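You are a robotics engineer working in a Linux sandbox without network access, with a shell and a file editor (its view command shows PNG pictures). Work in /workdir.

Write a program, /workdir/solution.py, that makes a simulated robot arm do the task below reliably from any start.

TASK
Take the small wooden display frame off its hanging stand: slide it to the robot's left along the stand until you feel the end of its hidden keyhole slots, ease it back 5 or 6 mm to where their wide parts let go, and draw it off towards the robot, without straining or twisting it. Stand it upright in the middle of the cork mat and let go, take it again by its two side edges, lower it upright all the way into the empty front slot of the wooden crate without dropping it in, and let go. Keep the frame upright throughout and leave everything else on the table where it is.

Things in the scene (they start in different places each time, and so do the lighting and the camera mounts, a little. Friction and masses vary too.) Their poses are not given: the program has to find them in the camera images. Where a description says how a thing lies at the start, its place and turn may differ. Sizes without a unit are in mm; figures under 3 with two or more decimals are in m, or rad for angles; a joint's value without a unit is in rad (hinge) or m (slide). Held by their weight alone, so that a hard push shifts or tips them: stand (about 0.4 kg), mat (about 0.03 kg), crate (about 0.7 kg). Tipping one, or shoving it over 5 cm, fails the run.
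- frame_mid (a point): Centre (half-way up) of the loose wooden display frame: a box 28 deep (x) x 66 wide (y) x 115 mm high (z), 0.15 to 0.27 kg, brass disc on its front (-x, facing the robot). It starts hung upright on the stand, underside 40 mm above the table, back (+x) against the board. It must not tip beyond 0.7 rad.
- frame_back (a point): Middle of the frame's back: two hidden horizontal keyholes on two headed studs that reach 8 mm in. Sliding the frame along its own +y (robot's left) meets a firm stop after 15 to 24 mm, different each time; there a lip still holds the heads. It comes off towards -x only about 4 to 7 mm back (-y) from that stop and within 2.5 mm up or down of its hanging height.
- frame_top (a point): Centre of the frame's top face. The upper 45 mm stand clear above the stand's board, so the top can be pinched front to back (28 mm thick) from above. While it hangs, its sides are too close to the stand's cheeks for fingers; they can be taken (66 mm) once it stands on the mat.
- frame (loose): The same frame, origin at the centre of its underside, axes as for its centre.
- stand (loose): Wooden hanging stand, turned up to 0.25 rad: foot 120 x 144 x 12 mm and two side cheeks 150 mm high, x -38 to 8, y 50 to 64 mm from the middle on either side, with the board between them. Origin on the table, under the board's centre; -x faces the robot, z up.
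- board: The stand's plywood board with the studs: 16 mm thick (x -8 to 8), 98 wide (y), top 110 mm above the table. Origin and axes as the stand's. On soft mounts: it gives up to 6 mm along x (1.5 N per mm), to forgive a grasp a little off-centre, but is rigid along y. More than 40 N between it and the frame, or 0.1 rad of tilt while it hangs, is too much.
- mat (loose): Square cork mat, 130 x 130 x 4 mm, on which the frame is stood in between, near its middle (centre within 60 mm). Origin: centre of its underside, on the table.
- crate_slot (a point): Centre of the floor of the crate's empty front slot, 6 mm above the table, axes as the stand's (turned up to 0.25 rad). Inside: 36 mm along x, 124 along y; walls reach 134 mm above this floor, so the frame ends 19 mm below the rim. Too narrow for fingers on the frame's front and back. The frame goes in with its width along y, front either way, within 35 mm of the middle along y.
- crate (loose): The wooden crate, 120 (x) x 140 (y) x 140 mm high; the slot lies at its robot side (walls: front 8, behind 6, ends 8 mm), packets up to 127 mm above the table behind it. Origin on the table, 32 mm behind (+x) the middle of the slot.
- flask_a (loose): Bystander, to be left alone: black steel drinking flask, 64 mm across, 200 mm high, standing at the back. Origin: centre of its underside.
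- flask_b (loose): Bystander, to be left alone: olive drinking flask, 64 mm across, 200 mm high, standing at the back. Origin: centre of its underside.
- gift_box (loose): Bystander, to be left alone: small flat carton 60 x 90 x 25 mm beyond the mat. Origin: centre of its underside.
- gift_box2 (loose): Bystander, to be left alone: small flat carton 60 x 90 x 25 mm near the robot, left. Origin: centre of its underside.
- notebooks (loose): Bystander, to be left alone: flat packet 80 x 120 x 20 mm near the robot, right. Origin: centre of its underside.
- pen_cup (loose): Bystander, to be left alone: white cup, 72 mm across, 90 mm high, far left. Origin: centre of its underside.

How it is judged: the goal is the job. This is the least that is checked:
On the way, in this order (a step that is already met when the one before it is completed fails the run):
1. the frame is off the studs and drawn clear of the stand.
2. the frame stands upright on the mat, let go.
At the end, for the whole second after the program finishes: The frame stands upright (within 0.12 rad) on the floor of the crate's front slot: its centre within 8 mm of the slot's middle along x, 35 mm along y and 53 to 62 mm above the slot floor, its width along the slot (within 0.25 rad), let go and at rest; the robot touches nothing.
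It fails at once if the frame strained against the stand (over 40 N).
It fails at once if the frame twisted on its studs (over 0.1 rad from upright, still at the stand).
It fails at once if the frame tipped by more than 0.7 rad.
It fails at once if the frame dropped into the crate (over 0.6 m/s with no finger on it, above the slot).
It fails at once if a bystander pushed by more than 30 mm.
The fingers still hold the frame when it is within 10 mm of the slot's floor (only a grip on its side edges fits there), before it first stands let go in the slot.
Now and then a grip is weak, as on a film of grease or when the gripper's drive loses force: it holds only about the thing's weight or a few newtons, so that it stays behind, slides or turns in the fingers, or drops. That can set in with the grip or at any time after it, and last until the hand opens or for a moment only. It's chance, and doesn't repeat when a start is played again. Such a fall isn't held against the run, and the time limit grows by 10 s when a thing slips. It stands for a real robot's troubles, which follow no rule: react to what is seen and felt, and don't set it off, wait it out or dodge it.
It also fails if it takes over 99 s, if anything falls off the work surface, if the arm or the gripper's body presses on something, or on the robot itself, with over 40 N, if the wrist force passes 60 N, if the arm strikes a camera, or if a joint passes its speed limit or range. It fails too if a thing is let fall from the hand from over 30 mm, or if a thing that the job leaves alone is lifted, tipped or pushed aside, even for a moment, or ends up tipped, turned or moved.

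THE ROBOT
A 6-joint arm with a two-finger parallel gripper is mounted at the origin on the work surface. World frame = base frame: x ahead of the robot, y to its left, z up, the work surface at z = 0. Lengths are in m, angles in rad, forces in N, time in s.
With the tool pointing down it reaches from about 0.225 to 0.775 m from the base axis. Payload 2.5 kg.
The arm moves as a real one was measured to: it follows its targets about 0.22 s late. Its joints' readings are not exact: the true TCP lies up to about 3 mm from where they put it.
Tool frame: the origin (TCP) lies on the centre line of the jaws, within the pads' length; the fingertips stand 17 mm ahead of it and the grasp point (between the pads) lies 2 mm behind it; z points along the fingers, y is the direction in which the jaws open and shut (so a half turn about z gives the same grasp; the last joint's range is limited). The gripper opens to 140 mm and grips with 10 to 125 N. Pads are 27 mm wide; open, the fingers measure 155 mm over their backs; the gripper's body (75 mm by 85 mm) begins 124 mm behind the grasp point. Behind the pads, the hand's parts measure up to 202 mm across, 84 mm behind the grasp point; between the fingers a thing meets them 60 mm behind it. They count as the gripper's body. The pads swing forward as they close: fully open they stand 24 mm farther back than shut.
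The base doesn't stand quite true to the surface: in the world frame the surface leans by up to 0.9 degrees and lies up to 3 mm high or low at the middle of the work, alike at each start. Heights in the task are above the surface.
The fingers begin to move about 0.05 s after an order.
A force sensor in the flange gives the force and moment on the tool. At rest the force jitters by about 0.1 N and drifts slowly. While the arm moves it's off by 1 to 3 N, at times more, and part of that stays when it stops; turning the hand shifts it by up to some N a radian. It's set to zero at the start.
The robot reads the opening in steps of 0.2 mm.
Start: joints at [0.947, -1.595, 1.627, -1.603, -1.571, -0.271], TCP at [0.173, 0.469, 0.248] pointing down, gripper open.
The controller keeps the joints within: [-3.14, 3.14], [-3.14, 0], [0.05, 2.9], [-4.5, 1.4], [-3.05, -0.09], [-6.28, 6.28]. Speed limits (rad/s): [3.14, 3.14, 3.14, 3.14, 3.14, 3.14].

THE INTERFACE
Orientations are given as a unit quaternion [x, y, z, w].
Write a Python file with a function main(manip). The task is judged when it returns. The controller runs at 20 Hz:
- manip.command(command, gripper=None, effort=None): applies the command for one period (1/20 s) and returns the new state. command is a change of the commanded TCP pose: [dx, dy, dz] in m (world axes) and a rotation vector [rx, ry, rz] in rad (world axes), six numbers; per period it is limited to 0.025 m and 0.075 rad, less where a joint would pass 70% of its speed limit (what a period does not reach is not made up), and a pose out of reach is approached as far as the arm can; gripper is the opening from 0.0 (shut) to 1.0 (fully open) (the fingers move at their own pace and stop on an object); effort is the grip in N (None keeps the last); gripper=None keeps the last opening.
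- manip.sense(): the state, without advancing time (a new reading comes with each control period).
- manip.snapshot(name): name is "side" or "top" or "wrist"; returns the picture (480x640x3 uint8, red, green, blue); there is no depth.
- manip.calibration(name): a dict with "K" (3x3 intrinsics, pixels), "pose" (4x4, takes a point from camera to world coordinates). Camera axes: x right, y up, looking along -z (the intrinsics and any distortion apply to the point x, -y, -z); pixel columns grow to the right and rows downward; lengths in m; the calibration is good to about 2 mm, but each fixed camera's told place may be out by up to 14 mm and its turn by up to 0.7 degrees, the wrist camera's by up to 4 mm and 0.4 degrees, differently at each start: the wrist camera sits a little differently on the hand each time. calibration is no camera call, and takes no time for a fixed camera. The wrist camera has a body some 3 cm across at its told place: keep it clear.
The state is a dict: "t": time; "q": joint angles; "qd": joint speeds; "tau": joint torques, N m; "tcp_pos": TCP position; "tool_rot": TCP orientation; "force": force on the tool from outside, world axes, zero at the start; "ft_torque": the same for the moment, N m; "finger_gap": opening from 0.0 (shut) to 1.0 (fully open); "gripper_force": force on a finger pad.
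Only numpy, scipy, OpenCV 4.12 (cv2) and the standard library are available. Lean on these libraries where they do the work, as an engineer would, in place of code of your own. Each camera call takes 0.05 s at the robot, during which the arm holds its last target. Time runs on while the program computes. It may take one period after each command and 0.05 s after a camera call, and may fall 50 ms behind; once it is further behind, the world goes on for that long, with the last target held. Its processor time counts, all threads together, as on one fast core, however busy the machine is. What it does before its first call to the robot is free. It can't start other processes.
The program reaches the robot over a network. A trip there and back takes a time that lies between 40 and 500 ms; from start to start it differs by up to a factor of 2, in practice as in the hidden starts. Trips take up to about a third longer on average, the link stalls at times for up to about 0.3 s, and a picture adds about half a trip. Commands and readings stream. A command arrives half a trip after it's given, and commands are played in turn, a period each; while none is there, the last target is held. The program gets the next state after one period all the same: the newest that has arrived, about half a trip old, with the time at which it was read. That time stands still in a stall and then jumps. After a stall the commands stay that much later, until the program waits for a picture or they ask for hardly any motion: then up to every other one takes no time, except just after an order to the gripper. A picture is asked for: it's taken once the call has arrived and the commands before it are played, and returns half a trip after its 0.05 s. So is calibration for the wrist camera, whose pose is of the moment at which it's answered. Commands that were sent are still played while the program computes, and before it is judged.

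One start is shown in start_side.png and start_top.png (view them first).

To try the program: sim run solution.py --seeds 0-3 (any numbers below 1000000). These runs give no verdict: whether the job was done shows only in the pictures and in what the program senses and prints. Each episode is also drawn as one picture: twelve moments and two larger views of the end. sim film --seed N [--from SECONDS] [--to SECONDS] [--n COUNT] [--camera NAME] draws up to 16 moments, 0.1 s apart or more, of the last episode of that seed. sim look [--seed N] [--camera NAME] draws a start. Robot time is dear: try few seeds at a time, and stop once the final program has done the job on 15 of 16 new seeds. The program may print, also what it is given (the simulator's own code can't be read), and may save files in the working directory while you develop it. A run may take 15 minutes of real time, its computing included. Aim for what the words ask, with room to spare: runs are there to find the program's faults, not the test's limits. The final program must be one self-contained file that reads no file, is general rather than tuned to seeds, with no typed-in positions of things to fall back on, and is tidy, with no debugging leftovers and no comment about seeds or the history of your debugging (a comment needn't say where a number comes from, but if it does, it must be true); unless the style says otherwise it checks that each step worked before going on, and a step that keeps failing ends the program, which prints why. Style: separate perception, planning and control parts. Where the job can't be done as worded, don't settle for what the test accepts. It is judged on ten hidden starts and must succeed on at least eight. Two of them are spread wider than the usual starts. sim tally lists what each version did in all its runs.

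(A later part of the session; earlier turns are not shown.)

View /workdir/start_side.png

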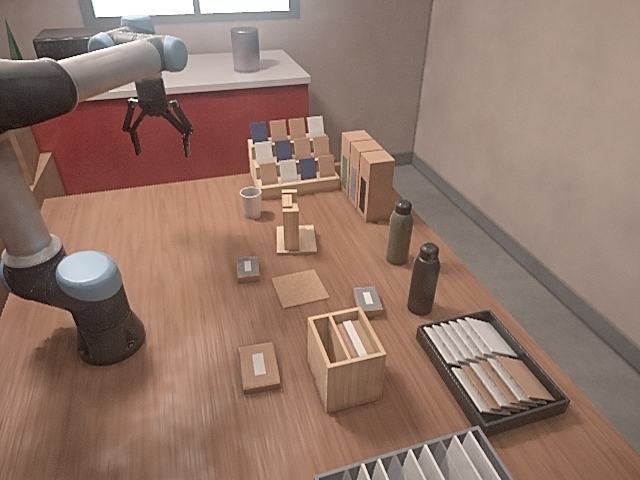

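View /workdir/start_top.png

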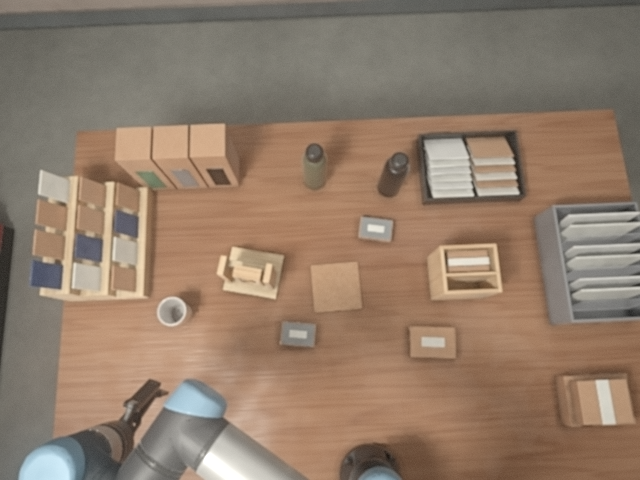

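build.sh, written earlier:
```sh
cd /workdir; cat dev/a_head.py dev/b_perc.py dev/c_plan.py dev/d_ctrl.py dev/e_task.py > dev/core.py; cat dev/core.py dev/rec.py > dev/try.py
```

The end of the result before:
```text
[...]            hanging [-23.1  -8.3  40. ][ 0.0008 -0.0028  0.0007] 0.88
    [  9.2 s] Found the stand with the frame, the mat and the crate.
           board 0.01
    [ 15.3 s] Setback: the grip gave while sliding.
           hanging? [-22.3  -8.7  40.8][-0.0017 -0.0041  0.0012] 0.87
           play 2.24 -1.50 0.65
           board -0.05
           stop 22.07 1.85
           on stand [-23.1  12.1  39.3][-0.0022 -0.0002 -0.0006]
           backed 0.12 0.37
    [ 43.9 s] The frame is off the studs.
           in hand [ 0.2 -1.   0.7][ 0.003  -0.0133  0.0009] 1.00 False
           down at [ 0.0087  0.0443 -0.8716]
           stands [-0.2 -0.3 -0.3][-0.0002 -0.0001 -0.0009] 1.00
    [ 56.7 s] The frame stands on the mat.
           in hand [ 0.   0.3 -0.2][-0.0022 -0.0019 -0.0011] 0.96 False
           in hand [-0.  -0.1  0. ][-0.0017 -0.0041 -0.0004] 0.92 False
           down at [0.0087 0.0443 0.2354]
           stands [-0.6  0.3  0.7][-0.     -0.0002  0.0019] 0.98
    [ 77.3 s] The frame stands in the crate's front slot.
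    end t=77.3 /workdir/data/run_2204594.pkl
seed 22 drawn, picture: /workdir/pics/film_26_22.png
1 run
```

```bash
cd /workdir; python3 -c "
import pickle,numpy as np
np.set_printoptions(precision=2,suppress=True)
D=pickle.load(open('data/run_2204594.pkl','rb'))
for _,g,s in D['log']:
    if 12<s['t']<16 and s['gripper_force']>0: print('%.2f'%s['t'],s['tcp_pos']*1e3,'Fz %.1f grip %.2f gap %.1f'%(s['force'][2],s['gripper_force'],s['finger_gap']*140))" | awk 'NR%2==1'; ls; sh dev/build.sh; cat dev/core.py | head -420
```

```bash
cd /workdir; cat dev/c_plan.py dev/d_ctrl.py
```

```bash
cd /workdir; cat dev/e_task.py; sim tally | tail -40
```

```text
12.94 [ 550.32 -328.54  145.  ] Fz 3.2 grip 17.49 gap 27.4
13.04 [ 550.36 -328.55  145.08] Fz 1.3 grip 18.04 gap 27.4
13.14 [ 550.36 -328.55  145.08] Fz 1.2 grip 18.04 gap 27.4
13.24 [ 550.36 -328.55  145.08] Fz 1.2 grip 18.04 gap 27.4
13.34 [ 550.35 -328.55  145.08] Fz 1.2 grip 18.04 gap 27.4
13.44 [ 550.36 -328.55  145.07] Fz 1.0 grip 18.19 gap 27.4
13.54 [ 550.36 -328.54  145.05] Fz 0.8 grip 11.23 gap 27.6
13.64 [ 550.35 -328.54  145.04] Fz 1.0 grip 10.09 gap 27.6
13.74 [ 550.34 -328.53  145.07] Fz 0.3 grip 10.04 gap 27.6
13.84 [ 550.31 -328.49  145.26] Fz -0.6 grip 9.94 gap 27.6
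13.94 [ 550.32 -328.48  145.49] Fz -0.3 grip 9.88 gap 27.6
14.04 [ 550.33 -328.49  145.64] Fz -0.6 grip 18.24 gap 27.4
14.14 [ 550.5  -328.42  145.65] Fz -0.5 grip 18.24 gap 27.4
14.24 [ 550.67 -328.44  145.65] Fz -0.9 grip 18.23 gap 27.4
14.34 [ 550.78 -328.43  145.65] Fz -0.8 grip 18.23 gap 27.4
14.44 [ 550.83 -328.43  145.65] Fz -0.9 grip 18.23 gap 27.4
14.54 [ 550.85 -328.43  145.65] Fz -0.8 grip 18.23 gap 27.4
14.64 [ 550.85 -328.43  145.65] Fz -0.8 grip 18.23 gap 27.4
14.74 [ 550.88 -328.42  145.65] Fz -1.0 grip 18.22 gap 27.4
14.84 [ 550.98 -328.41  145.65] Fz -1.1 grip 18.22 gap 27.4
14.94 [ 551.09 -328.41  145.66] Fz -0.9 grip 18.23 gap 27.4
15.04 [ 551.18 -328.41  145.65] Fz -0.9 grip 18.24 gap 27.4
15.14 [ 551.24 -328.4   145.66] Fz -0.8 grip 18.24 gap 27.4
15.24 [ 551.28 -328.4   145.65] Fz -0.4 grip 18.24 gap 27.4
15.34 [ 551.3  -328.4   145.65] Fz -0.5 grip 18.24 gap 27.4
15.44 [ 551.33 -328.39  145.65] Fz -0.8 grip 18.25 gap 27.4
15.54 [ 551.4  -328.39  145.65] Fz -0.5 grip 18.25 gap 27.4
15.64 [ 551.45 -328.39  145.65] Fz -0.4 grip 18.25 gap 27.4
15.74 [ 551.49 -328.38  145.65] Fz -0.5 grip 18.26 gap 27.4
data
dev
m.png
m2.png
pics
start_side.png
start_top.png
"""Take the display frame off its keyhole stand, regrip it on the mat and lower it into the crate.

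Parts: geometry of the things, perception, planning, control, and the task that ties them together.
Lengths are in m unless a name or a comment says mm; angles are in rad.
"""
from collections import deque, namedtuple

import cv2
import numpy as np
from scipy.ndimage import uniform_filter1d
from scipy.spatial.transform import Rotation

MM = 1e-3
UP = np.array([0.0, 0.0, 1.0])


class StepFailed(Exception):
    """A step did not work and cannot be made good."""


class Setback(Exception):
    """A step went wrong in a way that calls for letting go, looking and trying again."""


# ======================================================================================
# Geometry
# ======================================================================================

def make_pose(position=(0, 0, 0), rotvec=(0, 0, 0)):
    pose = np.eye(4)
    pose[:3, :3] = cv2.Rodrigues(np.array(rotvec, float))[0]
    pose[:3, 3] = position
    return pose


def apply(pose, points):
    return np.asarray(points) @ pose[:3, :3].T + pose[:3, 3]


def yaw_of(pose):
    return np.arctan2(pose[1, 0], pose[0, 0])


def tilt_of(pose):
    return np.arccos(np.clip(pose[2, 2], -1, 1))


def box(x0, x1, y0, y1, z0, z1):
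    """Low and high corner of a box given in mm."""
    return np.array([[x0, y0, z0], [x1, y1, z1]]) * MM


# An edge runs from a to b. For a level edge, "out" points from the face it bounds to the outside.
Edge = namedtuple("Edge", "a b out")


def top_edges(solid, hole=False):
    (x0, y0, _), (x1, y1, z) = solid
    s = -1 if hole else 1
    return [Edge((x0, y0, z), (x0, y1, z), (-s, 0)), Edge((x1, y0, z), (x1, y1, z), (s, 0)),
            Edge((x0, y0, z), (x1, y0, z), (0, -s)), Edge((x0, y1, z), (x1, y1, z), (0, s))]


def upright_edges(solid):
    (x0, y0, z0), (x1, y1, z1) = solid
    return [Edge((x, y, z0), (x, y, z1), None) for x in (x0, x1) for y in (y0, y1)]


def bottom_edges(solid):
    return top_edges(np.array([solid[0], [*solid[1, :2], solid[0, 2]]]))


class Model:
    """A thing made of boxes, with the level edges to search for and any extra edges to fit.

    plain: its top is one even colour. folds: edges between two of its own faces count too.
    """

    def __init__(self, name, solids, outline, extra=(), piece=12 * MM, plain=False, folds=True):
        self.name, self.solids, self.outline = name, solids, outline
        self.plain, self.folds = plain, folds
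        starts, ends = [], []
        for edge in [*outline, *extra]:
            count = max(1, round(np.linalg.norm(np.subtract(edge.b, edge.a)) / piece))
            cuts = np.linspace(edge.a, edge.b, count + 1)
            starts.append(cuts[:-1] + 0.1 * np.diff(cuts, axis=0))
            ends.append(cuts[1:] - 0.1 * np.diff(cuts, axis=0))
        self.starts, self.ends = np.vstack(starts), np.vstack(ends)


FRAME_DEPTH, FRAME_WIDTH, FRAME_HEIGHT = 28 * MM, 66 * MM, 115 * MM
FRAME_BOX = box(-14, 14, -33, 33, 0, 115)
FRAME_EDGES = top_edges(FRAME_BOX), upright_edges(FRAME_BOX) + bottom_edges(FRAME_BOX)
FRAME = Model("frame", [FRAME_BOX], *FRAME_EDGES, piece=7 * MM)
# Seen from its side, the frame's faces look alike and a shadow can pass for the fold between them.
FRAME_OUTLINE = Model("frame", [FRAME_BOX], *FRAME_EDGES, piece=7 * MM, folds=False)

HANGING = np.array([-22, 0, 40]) * MM          # the hung frame's origin on the stand, y aside
SLIDE_ROOM = 17 * MM                           # from the middle until the frame would meet a cheek
BOARD_STIFFNESS = 1.5 / MM                     # N per m
FOOT = box(-60, 60, -72, 72, 0, 12)
CHEEKS = [box(-38, 8, 50, 64, 12, 150), box(-38, 8, -64, -50, 12, 150)]
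STAND = Model("stand", [FOOT, *CHEEKS, box(-8, 8, -49, 49, 12, 110)],
              top_edges(FOOT) + top_edges(CHEEKS[0]) + top_edges(CHEEKS[1]))

MAT_THICKNESS = 4 * MM
MAT_BOX = box(-65, 65, -65, 65, 0, 4)
MAT = Model("mat", [MAT_BOX], top_edges(MAT_BOX), plain=True)

CRATE_HEIGHT = 140 * MM
SLOT_FLOOR = np.array([-32, 0, 6]) * MM
CRATE_BOX = box(-58, 62, -70, 70, 0, 140)
SLOT_WALLS = [box(-58, -50, -70, 70, 0, 140), box(-14, -8, -70, 70, 0, 140)]
CRATE = Model("crate", [CRATE_BOX],
              top_edges(CRATE_BOX) + top_edges(box(-50, -14, -62, 62, 6, 140), hole=True)
              + top_edges(box(-8, 54, -62, 62, 6, 140), hole=True))

# The hand, in the tool frame.
FULL_GAP = 140 * MM
PAD_WIDTH, PAD_THICKNESS = 27 * MM, 6 * MM


def fingertip_reach(gap):
    """How far the fingertips stand ahead of the TCP: the pads swing back on an arc as they open."""
    def swing(opening):
        return 0.1 - np.sqrt(0.1 ** 2 - (opening / 2) ** 2)
    return 17 * MM - 24 * MM * swing(gap) / swing(FULL_GAP)


def finger_solids(gap):
    """Boxes that cover each pad and the linkage behind it."""
    tip, half = fingertip_reach(gap) / MM, gap / 2 / MM
    solids = [box(-13.5, 13.5, half, half + 7.5, tip - 65, tip)]
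    for k, inner in enumerate(np.linspace(half - 1, 8, 6)):
        solids.append(box(-13.5, 13.5, inner, 100, tip - 81 - 16 * k, tip - 65 - 16 * k))
    return solids + [np.sort(solid * [1, -1, 1], axis=0) for solid in solids]


def pad_model(gap):
    """The pads' outline as the wrist camera, on the hand's +x side, sees it against the table."""
    bevel = 0.6 * MM        # it mirrors the table, so the pads look that much smaller
    tip, x = fingertip_reach(gap) - bevel, PAD_WIDTH / 2 - bevel
    edges = []
    for side in (1, -1):
        inner, outer = side * (gap / 2 + bevel), side * (gap / 2 + PAD_THICKNESS)
        edges += [Edge((-x, inner, tip), (x, inner, tip), None),
                  Edge((x, inner, tip), (x, outer, tip), None),
                  Edge((-x, inner, tip), (-x, inner, tip - 0.025), None)]
    return Model("pads", [], edges, piece=4 * MM)


# ======================================================================================
# Perception
# ======================================================================================

class View:
    """One picture as brightness, hue and redness, with the camera that took it."""

    def __init__(self, image, intrinsics, mount, hand=None, gap=None):
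        """mount is the camera's pose on the hand, or in the world for a fixed camera."""
        self.intrinsics, self.mount, self.gap = np.asarray(intrinsics), np.asarray(mount), gap
        self.hand = np.eye(4) if hand is None else hand
        rgb = image.astype(np.float32)
        r, g, b = cv2.split(cv2.log(cv2.GaussianBlur(rgb, (0, 0), 0.9) + 4))
        hue = np.arctan2(1.732 * (g - b), np.maximum(2 * r - g - b, 0.1))
        grey = cv2.GaussianBlur(cv2.cvtColor(rgb, cv2.COLOR_RGB2GRAY), (0, 0), 0.6)
        self.features = cv2.merge([grey, hue.astype(np.float32), r - g])

    @property
    def camera(self):
        return self.hand @ self.mount

    def matrix(self):
        """3 x 4 projection of world points."""
        return self.intrinsics @ np.diag([1, -1, -1]) @ np.linalg.inv(self.camera)[:3]

    def project(self, points):
        matrix = self.matrix()
        pixels = points @ matrix[:, :3].T + matrix[:, 3]
        return pixels[..., :2] / pixels[..., 2:]

    def sample(self, pixels):
        flat = pixels.reshape(-1, pixels.shape[-2], 2).astype(np.float32)
        values = cv2.remap(self.features, flat, None, cv2.INTER_LINEAR,
                           borderMode=cv2.BORDER_REPLICATE)
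        return values.reshape(*pixels.shape[:-1], 3)

    def sight_lines(self, points, pose, solids):
        """Where the line of sight to each point first enters the solids: 1 is at the point."""
        inverse = np.linalg.inv(pose)
        eye = apply(inverse, self.camera[:3, 3])
        rays = apply(inverse, points) - eye + 1e-12
        first = np.full(len(points), np.inf)
        for low, high in solids:
            t0, t1 = (low + 0.2 * MM - eye) / rays, (high - 0.2 * MM - eye) / rays
            enter, leave = np.minimum(t0, t1).max(axis=1), np.maximum(t0, t1).min(axis=1)
            first = np.where((enter < leave) & (leave > 0), np.minimum(first, enter), first)
        return first

    def sees(self, points, blockers):
        """Which world points are in the picture and behind none of the (pose, solids) given."""
        pixels = self.project(points)
        height, width = self.features.shape[:2]
        seen = np.all((pixels > 4) & (pixels < [width - 5, height - 5]), axis=1)
        if self.gap is not None:
            blockers = [*blockers, (self.hand, finger_solids(self.gap + 2 * MM))]
        for pose, solids in blockers:
            seen &= self.sight_lines(points, pose, solids) >= 1
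        return seen


def search(view, model, centre, reach, yaws, cell, taken=()):
    """Best match of a model's level edges over a grid of places and turns: (pose, score 0 to 1).

    The picture is rectified to the plane of each edge, where moving the model is a plain shift.
    centre's z is the height of the model's origin; taken lists (point, radius) to keep away from.
    """
    piece = max(3, int(round(0.03 / cell)) | 1)
    margin = int(0.08 / cell) + 2
    best_score, best_pose = -1.0, None
    for yaw in yaws:
        base = make_pose(centre, UP * yaw)
        nx, ny = np.ceil(np.abs(base[:2, :2].T) @ reach / cell).astype(int)
        total, count, maps = np.zeros((2 * ny + 1, 2 * nx + 1), np.float32), 0, {}
        for a, b, out in model.outline:
            if a[2] not in maps:
                grid = np.array([[cell, 0, -(nx + margin) * cell], [0, cell, -(ny + margin) * cell],
                                 [0, 0, a[2]], [0, 0, 1]])
                flat = cv2.warpPerspective(
                    view.features, view.matrix() @ base @ grid,
                    (2 * (nx + margin) + 1, 2 * (ny + margin) + 1),
                    flags=cv2.INTER_LINEAR | cv2.WARP_INVERSE_MAP, borderMode=cv2.BORDER_REPLICATE)
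                maps[a[2]] = edge_evidence(flat, piece, model.plain)
            pieces = max(1, round(np.linalg.norm(np.subtract(b, a)) / 0.03))
            for share in (np.arange(pieces) + 0.5) / pieces:
                i, j = np.round((a[:2] + share * np.subtract(b, a)[:2]) / cell).astype(int) + margin
                total += maps[a[2]][out][j:j + 2 * ny + 1, i:i + 2 * nx + 1]
                count += 1
        if model.plain:
            total /= 1 + clutter(flat, int(0.1 / cell))[margin:-margin, margin:-margin] ** 2
        xs, ys = np.arange(-nx, nx + 1) * cell, np.arange(-ny, ny + 1)[:, None] * cell
        dx, dy = base[0, 0] * xs + base[0, 1] * ys, base[1, 0] * xs + base[1, 1] * ys
        total[(np.abs(dx) > reach[0] + cell) | (np.abs(dy) > reach[1] + cell)] = 0
        for point, radius in taken:
            total[(dx + centre[0] - point[0]) ** 2 + (dy + centre[1] - point[1]) ** 2 < radius ** 2] = 0
        j, i = np.unravel_index(total.argmax(), total.shape)
        if total[j, i] / count > best_score:
            best_score = total[j, i] / count
            best_pose = make_pose(np.add(centre, [dx[j, i], dy[j, i], 0]), UP * yaw)
    return best_pose, best_score


def edge_evidence(flat, piece, plain):
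    """For each outward direction, how much each cell looks like the border of a top face.

    The things are all yellower than the table. Wooden tops are also brighter than what lies
    beside them; the plain mat may be either brighter or darker.
    """
    grey, hue, _ = cv2.split(flat)
    level = cv2.log(grey + 10)
    evidence = {}
    for axis, size in (((1, 0), (1, piece)), ((0, 1), (piece, 1))):
        d_level = cv2.blur(cv2.Sobel(level, cv2.CV_32F, *axis, ksize=1), size) / 0.08
        d_hue = cv2.blur(cv2.Sobel(hue, cv2.CV_32F, *axis, ksize=1), size) / 0.025
        for sign in (1, -1):
            redder = np.maximum(-sign * d_hue, 0)
            if plain:
                strength = redder + 0.6 * np.abs(d_level)
            else:
                strength = np.minimum(redder, 2) + np.maximum(-sign * d_level, 0)
            evidence[sign * axis[0], sign * axis[1]] = strength / (1 + strength)
    return evidence


def clutter(flat, size):
    """Mean change of brightness and hue in the square around each cell; 1 is no longer plain."""
    grey, hue, _ = cv2.split(cv2.blur(flat, (size // 10, size // 10)))
    kernel = np.ones((size // 10, size // 10), np.uint8)
    change = (cv2.morphologyEx(cv2.log(grey + 10), cv2.MORPH_GRADIENT, kernel) / 0.1
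              + cv2.morphologyEx(hue, cv2.MORPH_GRADIENT, kernel) / 0.04)
    return cv2.blur(change, (size, size))


# Visible pieces of a model's edges: their middles in the model's frame and in the picture, their
# normals, and the edge strength along each normal at the offsets given (in pixels).
Profiles = namedtuple("Profiles", "points pixels normals offsets strength")


def edge_profiles(view, model, pose, span, blockers):
    """The Profiles of a posed model out to span pixels, or None if too little of it is in sight."""
    starts, ends = apply(pose, model.starts), apply(pose, model.ends)
    a, b = view.project(starts), view.project(ends)
    length = np.linalg.norm(b - a, axis=1)
    blockers = [(pose, model.solids), *blockers]
    seen = view.sees(starts, blockers) & view.sees(ends, blockers) & (length > 2.5)
    if not model.folds:
        seen &= np.isinf(view.sight_lines((starts + ends) / 2, pose, model.solids))
    if seen.sum() < 8:
        return None
    a, b, points = a[seen], b[seen], ((model.starts + model.ends) / 2)[seen]
    normals = (b - a)[:, ::-1] * [1, -1] / length[seen, None]
    offsets = np.arange(-span - 4.5, span + 4.6, 0.5)
    along = a[:, None] + np.linspace(0, 1, 7)[:, None] * (b - a)[:, None]
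    values = view.sample(along[:, :, None] + offsets[:, None] * normals[:, None, None]).mean(axis=1)
    values[..., 0] = np.log(values[..., 0] + 50)
    values /= [0.04, 0.016, 0.008]
    # A border between two faces is both sharp and lasting; a line of grain is only sharp.
    sharp = values[:, 9:-7] - values[:, 7:-9]
    band = uniform_filter1d(values, 7, axis=1)
    lasting = band[:, 13:-3] - band[:, 3:-13]
    strength = np.sqrt(np.maximum(0.45 * np.sum(sharp * lasting, axis=2), 0))
    return Profiles(points, view.project(apply(pose, points)), normals, offsets[8:-8], strength)


def strongest_step(jacobian, offsets, strength):
    """The step, in units of its leeway, that puts the most edge strength under the model.

    A cloud of trial steps is narrowed down in rounds, which keeps the wood's grain from
    catching the fit as it would a descent from a single start.
    """
    rng = np.random.default_rng(0)
    evidence = (strength / (strength + 4)).astype(np.float32)
    rows, trials = np.arange(len(evidence)), rng.normal(0, 1.1, (5000, 6))
    for blur in (2.5, 1.5, 0.8, 0.4):
        width = 2 * round(2 * blur) + 1
        smooth = cv2.blur(cv2.dilate(evidence, np.ones((1, width), np.uint8)), (width, 1))
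        smooth[:, [0, -1]] = 0
        index = np.clip(np.rint((trials @ jacobian.T - offsets[0]) * 2), 0, len(offsets) - 1)
        score = smooth[rows, index.astype(int)].mean(axis=1) - 0.002 * np.sum(trials ** 2, axis=1)
        best = trials[np.argsort(-score)[:40]]
        spread = np.linalg.inv(jacobian.T @ jacobian / (len(rows) * (0.4 * blur) ** 2) + 4 * np.eye(6))
        jitter = rng.normal(size=(40, 50, 6)) @ np.linalg.cholesky(spread).T
        trials = np.vstack([best, (best[:, None] + jitter).reshape(-1, 6)])
    return best[0]


def nearest_peaks(offsets, strength):
    """For each profile, the offset of its best peak and how much to trust it."""
    middle = strength[:, 1:-1]
    peaks = (middle >= strength[:, :-2]) & (middle > strength[:, 2:]) & (middle > 0.6)
    rows, k = np.arange(len(middle)), (middle * peaks / (4 + offsets[1:-1] ** 2)).argmax(axis=1)
    before, peak, after = (strength[rows, k + n] for n in range(3))
    shift = offsets[k + 1] + 0.25 * np.clip((after - before) / (2 * peak - before - after + 1e-9), -1, 1)
    return shift, peaks[rows, k] * np.minimum(peak / 4, 1)


Fit = namedtuple("Fit", "pose agreement")
GOOD_FIT, POOR_FIT = 0.45, 0.3


def fit(view, model, guess, leeway, blockers=(), pivot=np.eye(4), span=14):
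    """Refine a pose on the edges in a view.

    leeway is the likely error of the guess: three shifts and three turns about the pivot, which is
    a pose in the model's frame. The agreement is the share of the edges that were found, among
    those running across the picture or those running up it, whichever is less.
    """
    before, after, leeway = guess @ pivot, np.linalg.inv(pivot), np.array(leeway)

    def posed(step):
        return before @ make_pose(step[:3] * leeway[:3], step[3:] * leeway[3:]) @ after

    def moved(step, profiles):
        pixels = view.project(apply(posed(step), profiles.points))
        return np.sum((pixels - profiles.pixels) * profiles.normals, axis=1)

    step = np.zeros(6)
    for stage, reach in enumerate((span, 2, 2)):
        profiles = edge_profiles(view, model, posed(step), reach, blockers)
        if profiles is None:
            return Fit(guess, 0.0)
        jacobian = np.column_stack([moved(step + 0.01 * unit, profiles) / 0.01 for unit in np.eye(6)])
        if stage == 0:
            step = strongest_step(jacobian, profiles.offsets, profiles.strength)
            continue
        shift, trust = nearest_peaks(profiles.offsets, profiles.strength)
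        change = np.zeros(6)
        for _ in range(4):
            gain = np.sqrt(trust) / (1 + ((jacobian @ change - shift) / 1.2) ** 2) / 0.6
            change = np.linalg.lstsq(np.vstack([gain[:, None] * jacobian, np.eye(6)]),
                                     np.r_[gain * shift, -step], rcond=None)[0]
        step = step + change
    found = (np.abs(jacobian @ change - shift) < 1.2) * np.minimum(2.5 * trust, 1)
    groups = np.abs(profiles.normals.T) > 0.6
    return Fit(posed(step), min(found[group].sum() / max(group.sum(), 3) for group in groups))


def corrected_mount(images, intrinsics, told):
    """The wrist camera's pose on the hand, from where it sees the open pads in several pictures."""
    grey = np.median(np.mean(images, axis=3), axis=0)       # the black pads' colour is only noise
    view = View(np.dstack([grey] * 3), intrinsics, told)
    pads = fit(view, pad_model(FULL_GAP), np.eye(4), [2.5 * MM] * 3 + [0.004] * 3, pivot=told, span=18)
    return Fit(np.linalg.inv(pads.pose) @ told, pads.agreement)


REACH_CENTRE, REACH_EXTENT = (0.52, 0.05, 0.0), np.array([0.25, 0.55])    # the table within reach
NEAR_TOP = make_pose((0, 0, 0.1))       # the part of the frame that is seen best, and gripped


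def spot(view, model, taken, between=None):
    """Rough pose of a thing in a fixed camera's view, if wanted only between two values of y."""
    centre, reach = np.array(REACH_CENTRE), REACH_EXTENT.copy()
    if between is not None:
        centre[1], reach[1] = np.mean(between), np.ptp(between) / 2
    yaws = np.arange(-9, 9) * np.pi / 36 if model is MAT else np.arange(-6, 7) * 0.075
    return search(view, model, centre, reach, yaws, 3 * MM, taken)[0]


def locate(view, model, rough):
    """Pose of the stand, mat or crate in a close view, from a rough one."""
    yaws = yaw_of(rough) + np.arange(-4, 5) * 0.025
    pose, _ = search(view, model, rough[:3, 3], np.array([0.045, 0.045]), yaws, 1.5 * MM)
    return fit(view, model, pose, [2 * MM, 2 * MM, 5 * MM, 0.01, 0.01, 0.015])


def relocate(view, model, pose, blockers=()):
    """Pose of a thing that was located before and may have been pushed since."""
    found = fit(view, model, pose, [2 * MM, 3 * MM, 1 * MM, 0.002, 0.002, 0.01], blockers, span=18)
    if found.agreement < GOOD_FIT:
        found = locate(view, model, pose)
```

```text


# ======================================================================================
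# Planning
# ======================================================================================

LOOK_HEIGHT = 0.23          # of the TCP: the open fingers clear the 200 mm flasks
CARRY_HEIGHT = 45 * MM      # of the frame's underside: clear of the flat cartons
MAX_TURN_RATE = 1.1
PERIOD = 0.05

# A way to hold the frame: the hand's turn, the frame's size between the pads, the opening to come
# and go with, how far the fingertips reach below the top, and the force. The force is so low that
# the frame would slide in the fingers before a push on it could strain the wrist.
Grip = namedtuple("Grip", "turn size opening depth effort")
PINCH = Grip(np.pi / 2, FRAME_DEPTH, 50 * MM, 34 * MM, 16.0)
SIDES = Grip(0.0, FRAME_WIDTH, 84 * MM, 34 * MM, 14.0)


def hand_on(pose, offset, turn=0.0):
    """The hand pointing down a thing's z axis, with its TCP at offset; unturned, its jaws lie along y."""
    return pose @ make_pose(offset, UP * turn) @ np.diag([1.0, -1.0, -1.0, 1.0])


def look_pose(pose, turn, ahead=0.0, left=0.0):
    """The hand straight down over a point of a thing, for a picture of it."""
    x, y, _ = apply(pose, (ahead, left, 0))
    return hand_on(make_pose((x, y, 0), UP * yaw_of(pose)), UP * LOOK_HEIGHT, turn)


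def grip_pose(frame, grip):
    return hand_on(frame, UP * (FRAME_HEIGHT - grip.depth + fingertip_reach(grip.size)), grip.turn)


def level_with(surface, position, yaw):
    """A pose at a position, with the given yaw and the slight lean of the surface."""
    pose = surface @ make_pose(rotvec=UP * (yaw - yaw_of(surface)))
    pose[:3, 3] = position
    return pose


def surface_under(point, stand, crate):
    """The table's top under a point, from the lean of the stand and the feet of stand and crate."""
    normal = stand[:3, 2]
    rises = [(thing[:3, 3] - [*point[:2], 0]) @ normal / normal[2] for thing in (stand, crate)]
    nearness = [1 / (np.linalg.norm(thing[:2, 3] - point[:2]) + 0.01) for thing in (stand, crate)]
    return np.array([*point[:2], np.average(rises, weights=nearness)])


def route_to_mat(start, goal, stand, crate):
    """Via points for a low carry: out of the stand, past its cheek, and onto the mat from the front."""
    via = [start]
    x, y, _ = apply(np.linalg.inv(stand), start)
    side = np.sign(apply(np.linalg.inv(stand), goal)[1])
    if side * y < 0.12 and abs(y) < 0.15:
        via += [start + stand[:3, 0] * min(-0.08 - x, 0)]
        via += [via[-1] + stand[:3, 1] * (side * 0.125 - y)]
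    via += front_lane(via[-1], goal, min(point[0] for point in via))
    track = np.vstack([np.linspace(a, b, 20) for a, b in zip(via, [*via[1:], goal])])
    if np.abs(apply(np.linalg.inv(crate), track)[:, :2]).max(axis=1).min() < 0.11:
        return [point + UP * CRATE_HEIGHT for point in [*via, goal]]
    return via


def route_to_slot(start, goal):
    """Via points from the mat to over the slot: straight up, then across in front of the crate."""
    raised = np.array([*start[:2], goal[2]])
    return [raised, *front_lane(raised, goal, goal[0] - 0.04)]


def front_lane(start, goal, lane):
    """Via points that keep a sideways move at x <= lane, in front of the tall things at the back."""
    if max(start[0], goal[0]) <= lane:
        return []
    return [np.array([min(point[0], lane), point[1], point[2]]) for point in (start, goal)]


def shifted(pose, shift):
    moved = pose.copy()
    moved[:3, 3] += shift
    return moved


def timed_path(start, goal, speed, via=(), accel=0.8):
    """One pose per period from start to goal, by way of the via points, easing in and out."""
    points = np.array([start[:3, 3], *via, goal[:3, 3]])
    marks = np.r_[0, np.cumsum(np.linalg.norm(np.diff(points, axis=0), axis=1) + 1e-9)]
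    turn = Rotation.from_matrix(goal[:3, :3] @ start[:3, :3].T).as_rotvec()
    cruise = max(marks[-1] / speed, np.linalg.norm(turn) / MAX_TURN_RATE, PERIOD)
    ramp = max(min(speed / accel, np.sqrt(marks[-1] / accel)), min(np.linalg.norm(turn), 0.3))
    ramp_steps = max(1, int(np.ceil(ramp / PERIOD)))
    steps = max(int(np.ceil(cruise / PERIOD)), ramp_steps)
    shares = np.r_[np.zeros(ramp_steps - 1), np.arange(1, steps + 1) / steps, np.ones(ramp_steps - 1)]
    track = np.column_stack([*(np.interp(shares * marks[-1], marks, axis) for axis in points.T), shares])
    track = np.column_stack([np.convolve(c, np.ones(ramp_steps) / ramp_steps, "valid") for c in track.T])
    return [make_pose(row[:3], row[3] * turn) @ shifted(start, -start[:3, 3]) for row in track]


# ======================================================================================
# Control
# ======================================================================================

ARM_LAG = 10            # periods the arm takes to come to rest on its target
LEVER = 0.3             # from the force sensor to the middle of the held frame


class Arm:
    """Streams poses to the robot and keeps track of what it was told and what it reports."""

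    def __init__(self, manip):
        self.manip = manip
        self.state = manip.sense()
        self.target = self.pose
        self.recent = deque([self.state], maxlen=8)
        self.gripping = None        # the opening and the pad force, while the frame is held
        self.wavered = False        # the pad force has changed, as it does when the frame slides
        self.zero = {"force": np.zeros(3), "ft_torque": np.zeros(3)}

    @property
    def pose(self):
        return make_pose(self.state["tcp_pos"], Rotation.from_quat(self.state["tool_rot"]).as_rotvec())

    @property
    def gap(self):
        return self.state["finger_gap"] * FULL_GAP

    def reading(self, key, samples):
        return np.mean([state[key] for state in list(self.recent)[-samples:]], axis=0) - self.zero[key]

    def tare(self):
        """Take the present reading, at rest and touching nothing, as zero."""
        self.wait(4)
        self.zero = {key: zero + self.reading(key, 4) for key, zero in self.zero.items()}

    def lift_force(self, samples=2):
        """The upward force on the hand."""
        return self.reading("force", samples)[2]

    def resistance(self, direction, samples=2):
        """The force against a level direction, from the moment, which is read far more steadily."""
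        return -np.cross(self.reading("ft_torque", samples), self.target[:3, 2]) @ direction / LEVER

    def step(self, target=None, gap=None, effort=None):
        """One control period. Returns whether it brought a new reading."""
        target = self.target if target is None else target
        turn = Rotation.from_matrix(target[:3, :3] @ self.target[:3, :3].T).as_rotvec()
        self.state = self.manip.command(np.r_[target[:3, 3] - self.target[:3, 3], turn],
                                        gripper=None if gap is None else gap / FULL_GAP, effort=effort)
        self.target = target
        if self.state["t"] <= self.recent[-1]["t"]:
            return False
        self.recent.append(self.state)
        if self.gripping is not None:
            gap, force = self.gripping
            self.wavered |= abs(self.state["gripper_force"] - force) > 0.8
            if self.gap < gap - 5 * MM:
                self.gripping = None
                raise Setback("the frame left the fingers")
        return True

    def hold(self, periods):
        for _ in range(periods):
            self.step()

    def wait(self, readings):
        while readings > 0:
            readings -= self.step()

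    def arrived(self):
        error = np.linalg.inv(self.target) @ self.pose
        return (np.linalg.norm(error[:3, 3]) < 1 * MM and np.abs(error[:3, :3] - np.eye(3)).max() < 0.004
                and np.abs(self.state["qd"]).max() < 0.02)

    def settle(self):
        """Wait until the arm has caught up; if it never does, go on from where it is."""
        for _ in range(40):
            self.step()
            if self.arrived():
                return
        self.target = self.pose

    def move(self, goal, speed, via=()):
        for pose in timed_path(self.target, goal, speed, via):
            self.step(pose)

    def descend(self, goal, speed=0.08, limit=6.0):
        """Move down and come to rest. On meeting something, back off from it and return False."""
        zero, path = min(self.lift_force(4), 2.0), deque(timed_path(self.target, goal, speed))
        for _ in range(len(path) + 40):
            self.step(path.popleft() if path else goal)
            if self.lift_force() - zero > limit:
                self.move(shifted(self.pose, UP * 5 * MM), 0.3)
                self.settle()
                return False
            if not path and self.arrived():
                break
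        return True

    def creep(self, shift, lead, stop, speed=0.012):
        """Feel along a shift, from rest, until stop() is true, and say whether it was.

        The target is never more than lead ahead of the last reading. That bounds the overshoot
        however late the readings come.
        """
        distance = np.linalg.norm(shift)
        start, origin, direction, sent = self.target, self.state["tcp_pos"], shift / distance, 0.0
        for _ in range(int(30 * distance / lead) + 40):
            done = (self.state["tcp_pos"] - origin) @ direction
            if sent == distance and done > distance - 0.5 * MM:
                break
            sent = min(distance, sent + speed * PERIOD, max(sent, done + lead))
            if self.step(shifted(start, direction * sent)) and stop():
                return True
        return False

    def touch_down(self, depth, lead=1.2 * MM):
        """Lower until the load is felt to stand on something, and say whether it was."""
        zero = min(self.lift_force(3), 2.0)
        touched = self.creep(-UP * depth, lead, lambda: self.lift_force() - zero > 3.0)
        if touched:
            self.step(shifted(self.target, UP * (self.state["tcp_pos"][2] - self.target[2, 3])))
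            self.hold(ARM_LAG // 2)
        return touched

    def close(self, grip):
        """Close gently on the frame and check that it is there."""
        for gap in np.linspace(grip.opening, grip.size - 3 * MM, 7):
            self.step(gap=gap, effort=grip.effort)
        self.step(gap=0.0)
        for _ in range(40):
            self.step()
            if self.gap < grip.size + 2 * MM and np.ptp(
                    [state["finger_gap"] for state in list(self.recent)[-3:]]) * FULL_GAP < 0.3 * MM:
                break
        self.wait(2)
        if abs(self.gap - grip.size) > 4 * MM:
            raise Setback(f"the fingers closed to {self.gap / MM:.0f} mm, not on the frame")
        self.gripping = self.gap, self.state["gripper_force"]
        self.wavered = self.state["gripper_force"] < 0.7 * grip.effort

    def open(self, opening):
        """Open gently, and wait until the fingers are seen to be open."""
        self.gripping = None
        for gap in np.linspace(self.gap, opening, 5)[1:]:
            self.step(gap=gap)
        for _ in range(40):
            if self.gap > opening - 4 * MM:
                return
            self.step()

    def picture(self):
        """A wrist picture with the arm at rest; the state is then that of the picture."""
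        self.hold(ARM_LAG)
        image = self.manip.snapshot("wrist")
        self.state = self.manip.sense()
        if not self.arrived():
            self.settle()
            image = self.manip.snapshot("wrist")
            self.state = self.manip.sense()
        return image
```

```text


# ======================================================================================
# The task
# ======================================================================================

BACK_OFFS = (5.6 * MM, 5.1 * MM, 6.1 * MM)      # from the stop to the wide part, try by try
LANDING_MARGIN = 6 * MM                         # the last of the way down is felt for
MAX_SETBACKS = 4


def dbg(*a):
    pass


class Task:
    def __init__(self, manip):
        self.manip, self.arm = manip, Arm(manip)
        wrist = manip.calibration("wrist")
        self.intrinsics, self.mount = wrist["K"], np.linalg.inv(self.arm.pose) @ wrist["pose"]
        self.stand = self.mat = self.crate = None
        self.frame = None           # its pose when last seen at rest
        self.held = None            # its pose in the hand
        self.hanging = True
        self.start_y = None         # where it hung on the stand at first
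        self.disturbed = False      # it has slipped or been let go on the stand since

    def say(self, text):
        print(f"[{self.arm.state['t']:5.1f} s] {text}")

    def run(self):
        self.survey()
        for _ in range(MAX_SETBACKS + 1):
            try:
                if self.hanging:
                    self.take_off()
                    self.stand_on_mat()
                elif not (self.on_mat() or self.in_slot()):
                    self.pick_up()
                    self.stand_on_mat()
                self.into_crate()
                return
            except Setback as setback:
                self.say(f"Setback: {setback}.")
                self.recover()
        raise StepFailed("too many setbacks")

    # ---- looking ----

    def look(self):
        image = self.arm.picture()
        return View(image, self.intrinsics, self.mount, self.arm.pose, self.arm.gap)

    def visit(self, model, rough):
        """Go and take a close picture of a thing: (picture, pose of the hand)."""
        if model is MAT:
            pose = look_pose(make_pose(rough[:3, 3]), PINCH.turn / 2)
        elif model is STAND:
            pose = look_pose(rough, PINCH.turn, HANGING[0])
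        else:
            pose = look_pose(rough, SIDES.turn, SLOT_FLOOR[0])
        self.arm.move(pose, 0.42)
        return self.arm.picture(), self.arm.pose

    def survey(self):
        """Spot the crate, mat and stand from above, then measure each with the wrist camera."""
        top = self.manip.calibration("top")
        overview = View(self.manip.snapshot("top"), top["K"], top["pose"])
        poses = {}

        def others(model):
            return [(pose[:3, 3], 0.12) for other, pose in poses.items() if other is not model]
        for model in (CRATE, STAND):
            poses[model] = spot(overview, model, others(model))
        poses[MAT] = spot(overview, MAT, others(MAT), [pose[1, 3] for pose in poses.values()])
        shots = {model: self.visit(model, poses[model]) for model in (CRATE, MAT, STAND)}

        mount = corrected_mount([image for image, _ in shots.values()], self.intrinsics, self.mount)
        dbg('mount', np.linalg.inv(self.mount) @ mount.pose, mount.agreement)
        if mount.agreement < POOR_FIT:
            raise StepFailed("the wrist camera does not see the fingertips where they should be")
        self.mount = mount.pose

        for model, (image, hand) in shots.items():
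            rejected = []
            while True:
                view = View(image, self.intrinsics, self.mount, hand, FULL_GAP)
                found = locate(view, model, poses[model])
                dbg(model.name, *found)
                if found.agreement >= GOOD_FIT:
                    break
                if len(rejected) == 3:
                    raise StepFailed(f"the {model.name} was not found")
                rejected.append((poses[model][:3, 3], 0.03))
                poses[model] = spot(overview, model, others(model) + rejected)
                image, hand = self.visit(model, poses[model])
            poses[model] = found.pose
        self.crate, self.stand = poses[CRATE], poses[STAND]
        self.mat = self.on_table(poses[MAT])

        self.frame, agreement = locate_hanging_frame(view, self.stand)
        dbg('hanging', np.linalg.inv(self.stand) @ self.frame, agreement)
        if agreement < POOR_FIT and not self.look_at_stand():
            raise StepFailed("no frame was seen on the stand")
        self.start_y = self.along_stand(self.frame)
        self.arm.move(look_pose(self.frame, PINCH.turn), 0.3)
        self.say("Found the stand with the frame, the mat and the crate.")

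    def on_table(self, pose):
        return level_with(self.stand, surface_under(pose[:3, 3], self.stand, self.crate), yaw_of(pose))

    def in_crate(self, offset):
        return level_with(self.stand, apply(self.crate, offset), yaw_of(self.crate))

    def along_stand(self, frame):
        return apply(np.linalg.inv(self.stand), frame[:3, 3])[1]

    def on_mat(self):
        x, y, z = apply(np.linalg.inv(self.mat), self.frame[:3, 3])
        return np.hypot(x, y) < 30 * MM and z < 12 * MM

    def in_slot(self):
        error = apply(np.linalg.inv(self.crate), self.frame[:3, 3]) - SLOT_FLOOR
        return np.all(np.abs(error) < np.array([9, 32, 8]) * MM)

    def blockers(self):
        return [(self.stand, STAND.solids), (self.crate, SLOT_WALLS)]

    def check_grip(self, view):
        """Measure the frame's pose in the hand anew, and say whether it has stayed put."""
        found = locate_held_frame(view, self.held, self.blockers(), self.arm.wavered)
        change = np.linalg.inv(view.hand @ self.held @ NEAR_TOP) @ found.pose @ NEAR_TOP
        dbg('in hand', change, found.agreement, self.arm.wavered)
        if found.agreement < POOR_FIT:
            return False
        self.held = np.linalg.inv(view.hand) @ found.pose
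        return (np.linalg.norm(change[:2, 3]) < 4 * MM and abs(change[2, 3]) < 6 * MM
                and tilt_of(change) < 0.035 and not self.arm.wavered)

    def look_at_stand(self):
        """Look at the stand from the front, and say whether the frame hangs there."""
        self.arm.move(look_pose(self.stand, PINCH.turn, -0.13, -0.05), 0.3)
        view = self.look()
        self.stand = relocate(view, STAND, self.stand)
        self.frame, agreement = locate_hanging_frame_from_front(view, self.stand)
        dbg('hanging?', np.linalg.inv(self.stand) @ self.frame, agreement)
        return agreement >= GOOD_FIT

    def recover(self):
        """Let go, rise, and find out where the frame is now."""
        arm = self.arm
        last = self.frame if self.held is None else arm.pose @ self.held
        self.held, self.disturbed = None, True
        if arm.gripping is not None:
            arm.open(arm.gap + 18 * MM)
        higher = UP * max(arm.target[2, 3] - LOOK_HEIGHT, 0)
        arm.move(shifted(arm.target, UP * max(LOOK_HEIGHT - arm.target[2, 3], 0)), 0.15)
        arm.step(gap=FULL_GAP)
        if self.hanging and self.look_at_stand():
            return
        views = []
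        for ahead in (-0.055, 0.0):
            arm.move(shifted(look_pose(last, SIDES.turn, ahead), higher), 0.3)
            views.append(self.look())
        found = find_standing_frame(*views[::-1], self.on_table(last), self.blockers())
        dbg('standing?', *found)
        if found.agreement < GOOD_FIT:
            raise StepFailed("the frame has fallen over or is lost")
        self.frame, self.hanging = found.pose, False

    # ---- handling ----

    def hand_for(self, frame):
        return frame @ np.linalg.inv(self.held)

    def take(self, grip):
        arm, goal = self.arm, grip_pose(self.frame, grip)
        above = shifted(goal, self.frame[:3, 2] * (grip.depth + 12 * MM))
        arm.step(gap=grip.opening)
        if np.linalg.norm((above - arm.target)[:2, 3]) > 10 * MM or abs(yaw_of(above) - yaw_of(arm.target)) > 0.1:
            arm.move(shifted(above, UP * max(arm.target[2, 3] - above[2, 3], 0)), 0.2)
        arm.move(above, 0.15)
        arm.hold(ARM_LAG // 2)
        if not arm.descend(goal, 0.06):
            raise Setback("the fingers met something on their way down")
        arm.tare()
        self.held = np.linalg.inv(goal) @ self.frame
        arm.close(grip)

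    def set_down(self, place, grip):
        """Lower the frame until it stands at a place, let go, and see that it stays standing there."""
        arm = self.arm

        def height():
            return (arm.target @ self.held)[2, 3] - place[2, 3]
        for _ in range(3):
            arm.descend(self.hand_for(shifted(place, place[:3, 2] * LANDING_MARGIN)))
            if not arm.touch_down(2 * LANDING_MARGIN) or height() > 5 * MM:
                self.check_grip(self.look())
            if height() < 5 * MM:
                break
        else:
            raise StepFailed("the frame could not be set down")
        self.frame, self.held = arm.target @ self.held, None
        dbg('down at', (self.frame - place)[:3, 3] / MM)
        arm.open(grip.opening)
        arm.move(shifted(arm.target, place[:3, 2] * (grip.depth + 30 * MM)), 0.15)
        arm.step(gap=SIDES.opening)
        arm.move(shifted(grip_pose(place, SIDES), place[:3, 2] * (SIDES.depth + 40 * MM)), 0.15)
        found = locate_standing_frame(self.look(), self.frame, self.blockers())
        dbg('stands', np.linalg.inv(place) @ found.pose, found.agreement)
        if found.agreement < POOR_FIT:
            raise Setback("the frame is not standing where it was put")
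        self.frame = found.pose

    # ---- the stand ----

    def take_weight(self):
        """Pinch the hanging frame, upright, and lift it just off its studs."""
        arm, up = self.arm, self.stand[:3, 2]
        seen = np.linalg.inv(self.stand) @ self.frame
        askew = np.arcsin(seen[2, 1]) if abs(seen[2, 1]) > 0.025 else 0.0
        middle = make_pose(UP * FRAME_HEIGHT / 2)
        upright = self.stand @ make_pose((HANGING[0] - 0.5 * MM, (seen @ middle)[1, 3], seen[2, 3]))
        self.frame = upright @ middle @ make_pose(rotvec=(askew, 0, 0)) @ np.linalg.inv(middle)
        self.take(PINCH)
        arm.move(shifted(self.hand_for(upright), up * 0.8 * MM), 0.01)
        arm.settle()

    def centre_on_studs(self):
        """Feel for the lower and the upper end of the frame's play, and go midway between them."""
        arm, up = self.arm, self.stand[:3, 2]
        arm.wait(4)
        carried, sag = min(arm.lift_force(4), -1.5), arm.target[2, 3] - arm.pose[2, 3]
        ends = []
        for shift, reached in ((-6 * MM, lambda: arm.lift_force() > carried + 2.0),
                               (11 * MM, lambda: arm.lift_force() < carried - 1.6)):
            arm.creep(up * shift, 0.9 * MM, reached)
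            ends.append(arm.pose[2, 3])
            arm.settle()
        dbg('play', (ends[1] - ends[0]) / MM, carried, sag / MM)
        arm.move(shifted(arm.target, up * (np.mean(ends) + sag - arm.target[2, 3])), 0.015)
        arm.settle()
        on_stand = np.linalg.inv(self.stand) @ arm.pose @ self.held
        on_stand[2, 3] = HANGING[2]
        self.held = np.linalg.inv(arm.pose) @ self.stand @ on_stand

    def seat_on_board(self):
        """Hold the frame lightly against the board, so that the heads run clear of the lips."""
        arm, inward = self.arm, self.stand[:3, 0]
        arm.wait(4)
        dbg('board', arm.resistance(inward, 4))
        if arm.resistance(inward, 4) < 0.3:
            arm.creep(inward * 4 * MM, 0.6 * MM, lambda: arm.resistance(inward) > 0.3)
            arm.settle()
            arm.wait(4)
        excess = np.clip(arm.resistance(inward, 4) - 0.4, 0, 4)
        arm.step(shifted(arm.target, -inward * excess / BOARD_STIFFNESS))

    def slide_to_stop(self):
        """Slide left until a firm stop is felt or the grip gives, and say whether it was the stop."""
        arm, left = self.arm, self.stand[:3, 1]
        for _ in range(3):
            room = SLIDE_ROOM + 1 * MM - self.along_stand(arm.target @ self.held)
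            if room < 1 * MM or arm.wavered or not arm.creep(
                    left * room, 2 * MM, lambda: arm.wavered or arm.resistance(left) > 0.7):
                break
            arm.settle()
            arm.wait(6)
            dbg('stop', (self.along_stand(arm.target @ self.held) - self.start_y) / MM, arm.resistance(left, 4))
            if arm.resistance(left, 4) > 0.5 and not arm.wavered:
                return True
        return False

    def draw_off(self, back_off):
        """Ease back from the stop and draw the frame towards the robot; say whether it came."""
        arm, out, left = self.arm, -self.stand[:3, 0], self.stand[:3, 1]
        arm.move(shifted(arm.target, left * ((arm.pose - arm.target)[:3, 3] @ left - back_off)), 0.015)
        arm.settle()
        arm.wait(3)
        dbg('backed', arm.resistance(-left), arm.resistance(-out))
        if arm.resistance(-left) > 0.6:         # the far end of the wide part: return to its middle
            arm.move(shifted(arm.target, left * 2 * MM), 0.015)
            arm.settle()
        on_board = arm.target

        def held_back():
            still_on_studs = (arm.target - on_board)[:3, 3] @ out < 6 * MM
            return arm.resistance(out) > 1.0 or (arm.wavered and still_on_studs)
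        if not arm.creep(out * 11 * MM, 2 * MM, held_back):
            return True
        arm.move(on_board, 0.015)
        arm.settle()
        return False

    def take_off(self):
        arm = self.arm
        self.take_weight()
        for back_off in BACK_OFFS:
            if self.disturbed and not arm.wavered:
                self.centre_on_studs()
            self.seat_on_board()
            if not self.slide_to_stop():
                raise Setback("the grip gave while sliding" if arm.wavered else "no stop was felt")
            view = self.look()
            self.stand = relocate(view, STAND, self.stand, [(view.hand @ self.held, FRAME.solids)])
            dbg('on stand', np.linalg.inv(self.stand) @ view.hand @ self.held)
            if self.along_stand(view.hand @ self.held) < self.start_y + 12 * MM:
                self.say("The frame sticks before the end of its slots.")
            elif not arm.wavered and self.draw_off(back_off):
                self.hanging = False
                arm.move(shifted(arm.target, self.stand[:3, :3] @ [-48 * MM, 0, 5 * MM]), 0.12)
                self.say("The frame is off the studs.")
                return
            elif arm.wavered:
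                raise Setback("the grip gave on the stand")
            else:
                self.say("The studs still hold the frame.")
            self.disturbed = True
        self.slide_to_stop()
        raise Setback("the frame would not come off its studs")

    # ---- the mat ----

    def pick_up(self):
        """Pinch the frame where it has come to stand and lift it to carrying height."""
        x, y, _ = apply(np.linalg.inv(self.stand), self.frame[:3, 3])
        beside_board = abs(x) < 50 * MM and abs(y) < 70 * MM
        self.take(PINCH._replace(depth=13 * MM) if beside_board else PINCH)
        height = self.frame[2, 3] - self.on_table(self.frame)[2, 3]
        if self.arm.creep(UP * 4 * MM, 1.5 * MM, lambda: self.arm.lift_force() < -4.5):
            self.arm.touch_down(6 * MM)
            self.hanging = True
            raise Setback("the frame is caught on the stand")
        self.arm.move(shifted(self.arm.target, UP * (CARRY_HEIGHT - height - 4 * MM)), 0.08)

    def mat_place(self):
        return level_with(self.stand, apply(self.mat, UP * MAT_THICKNESS), yaw_of(self.crate))

    def stand_on_mat(self):
        arm, place = self.arm, self.mat_place()
        goal = self.hand_for(shifted(place, UP * (CARRY_HEIGHT - MAT_THICKNESS)))
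        arm.move(goal, 0.17, route_to_mat(arm.target[:3, 3], goal[:3, 3], self.stand, self.crate))
        if not self.check_grip(self.look()):
            self.say("The frame has moved in the fingers.")
        self.set_down(place, PINCH)
        if not self.on_mat():
            raise Setback("the frame is not on the middle of the mat")
        self.say("The frame stands on the mat.")

    # ---- the crate ----

    def fits_slot(self):
        """Whether the pads lie along the frame's side edges well enough to go into the slot with it."""
        error = np.linalg.inv(NEAR_TOP) @ grip_pose(np.eye(4), SIDES) @ self.held @ NEAR_TOP
        return abs(error[0, 3]) < 3 * MM and error[2, 3] > -15 * MM and tilt_of(error) < 0.035

    def enter_slot(self):
        """From above the slot, ease the frame's foot in between the walls; say whether it went in."""
        arm = self.arm
        for aim in (0, 2.5 * MM, -2.5 * MM):
            view = self.look()
            self.check_grip(view)
            if not self.fits_slot():
                return False
            self.crate = relocate(view, CRATE, self.crate, [(view.hand @ self.held, FRAME.solids)])
            over_rim = self.hand_for(self.in_crate([SLOT_FLOOR[0] + aim, 0, CRATE_HEIGHT + 5 * MM]))
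            if arm.descend(over_rim, 0.05) and not arm.touch_down(11 * MM, 2.5 * MM):
                return True
            self.say("The frame met the rim.")
            arm.move(shifted(arm.target, UP * 15 * MM), 0.06)
        return False

    def into_crate(self):
        arm = self.arm
        if self.in_slot():      # it has slid in: keep the pads clear of the walls, and seat it by hand
            y = apply(np.linalg.inv(self.crate), self.frame[:3, 3])[1]
            self.frame = self.in_crate(SLOT_FLOOR + [0, y, 0])
        self.take(SIDES)
        arm.move(shifted(arm.target, self.frame[:3, 2] * 12 * MM), 0.06)
        if not (self.check_grip(self.look()) and self.fits_slot()):
            arm.touch_down(12 * MM, 2.5 * MM)
            raise Setback("the grip on the frame's sides is not sound")
        if not self.in_slot():
            on_mat = shifted(arm.target, UP * 25 * MM)
            hover = self.hand_for(self.in_crate([*SLOT_FLOOR[:2], CRATE_HEIGHT + 25 * MM]))
            route = route_to_slot(arm.target[:3, 3], hover[:3, 3])
            arm.move(hover, 0.25, route)
            if not self.enter_slot():
                arm.move(on_mat, 0.25, [hover[:3, 3], *route[::-1]])
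                self.set_down(self.mat_place(), SIDES)
                raise Setback("the frame could not go into the slot as it was held")
        self.set_down(self.in_crate(SLOT_FLOOR), SIDES)
        if not self.in_slot():
            raise Setback("the frame is not on the floor of the slot")
        self.say("The frame stands in the crate's front slot.")


def main(manip):
    try:
        Task(manip).run()
    except StepFailed as failure:
        print(f"Stopped: {failure}.")
versions 1-2: 2 runs
version 3, dev/try.py: 2 runs, on seeds 2-3; peak wrist force 3 N, highest fall 0 mm, largest shift of a thing to be left alone 0 mm
version 4, dev/try.py: 2 runs, on seeds 4-5; peak wrist force 16 N, highest fall 0 mm, largest shift of a thing to be left alone 0 mm
version 5, dev/try.py: 4 runs, on seeds 5-8; peak wrist force 55 N, highest fall 0 mm, largest shift of a thing to be left alone 0 mm
version 6, dev/try.py: 8 runs, on seeds 10-17; peak wrist force 60 N, highest fall 1 mm, largest shift of a thing to be left alone 93 mm
version 7, dev/f1.py: 1 runs, on seeds 11; peak wrist force 11 N, highest fall 0 mm, largest shift of a thing to be left alone 0 mm
version 8, dev/try.py: 1 runs, on seeds 10; peak wrist force 13 N, highest fall 0 mm, largest shift of a thing to be left alone 0 mm
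version 9, dev/f2.py: 1 runs, on seeds 18; peak wrist force 2 N, highest fall 0 mm, largest shift of a thing to be left alone 0 mm
version 10, dev/f3.py: 1 runs, on seeds 19; peak wrist force 3 N, highest fall 0 mm, largest shift of a thing to be left alone 0 mm
version 11, dev/f2.py: 1 runs, on seeds 18; peak wrist force 2 N, highest fall 19 mm, largest shift of a thing to be left alone 0 mm
version 12, dev/f3.py: 1 runs, on seeds 20; peak wrist force 14 N, highest fall 121 mm, largest shift of a thing to be left alone 0 mm
version 13, dev/f2.py: 1 runs, on seeds 21; peak wrist force 30 N, highest fall 52 mm, largest shift of a thing to be left alone 0 mm
version 14, dev/f3.py: 1 runs, on seeds 22; peak wrist force 23 N, highest fall 0 mm, largest shift of a thing to be left alone 0 mm
The program as it stands hasn't run.
```

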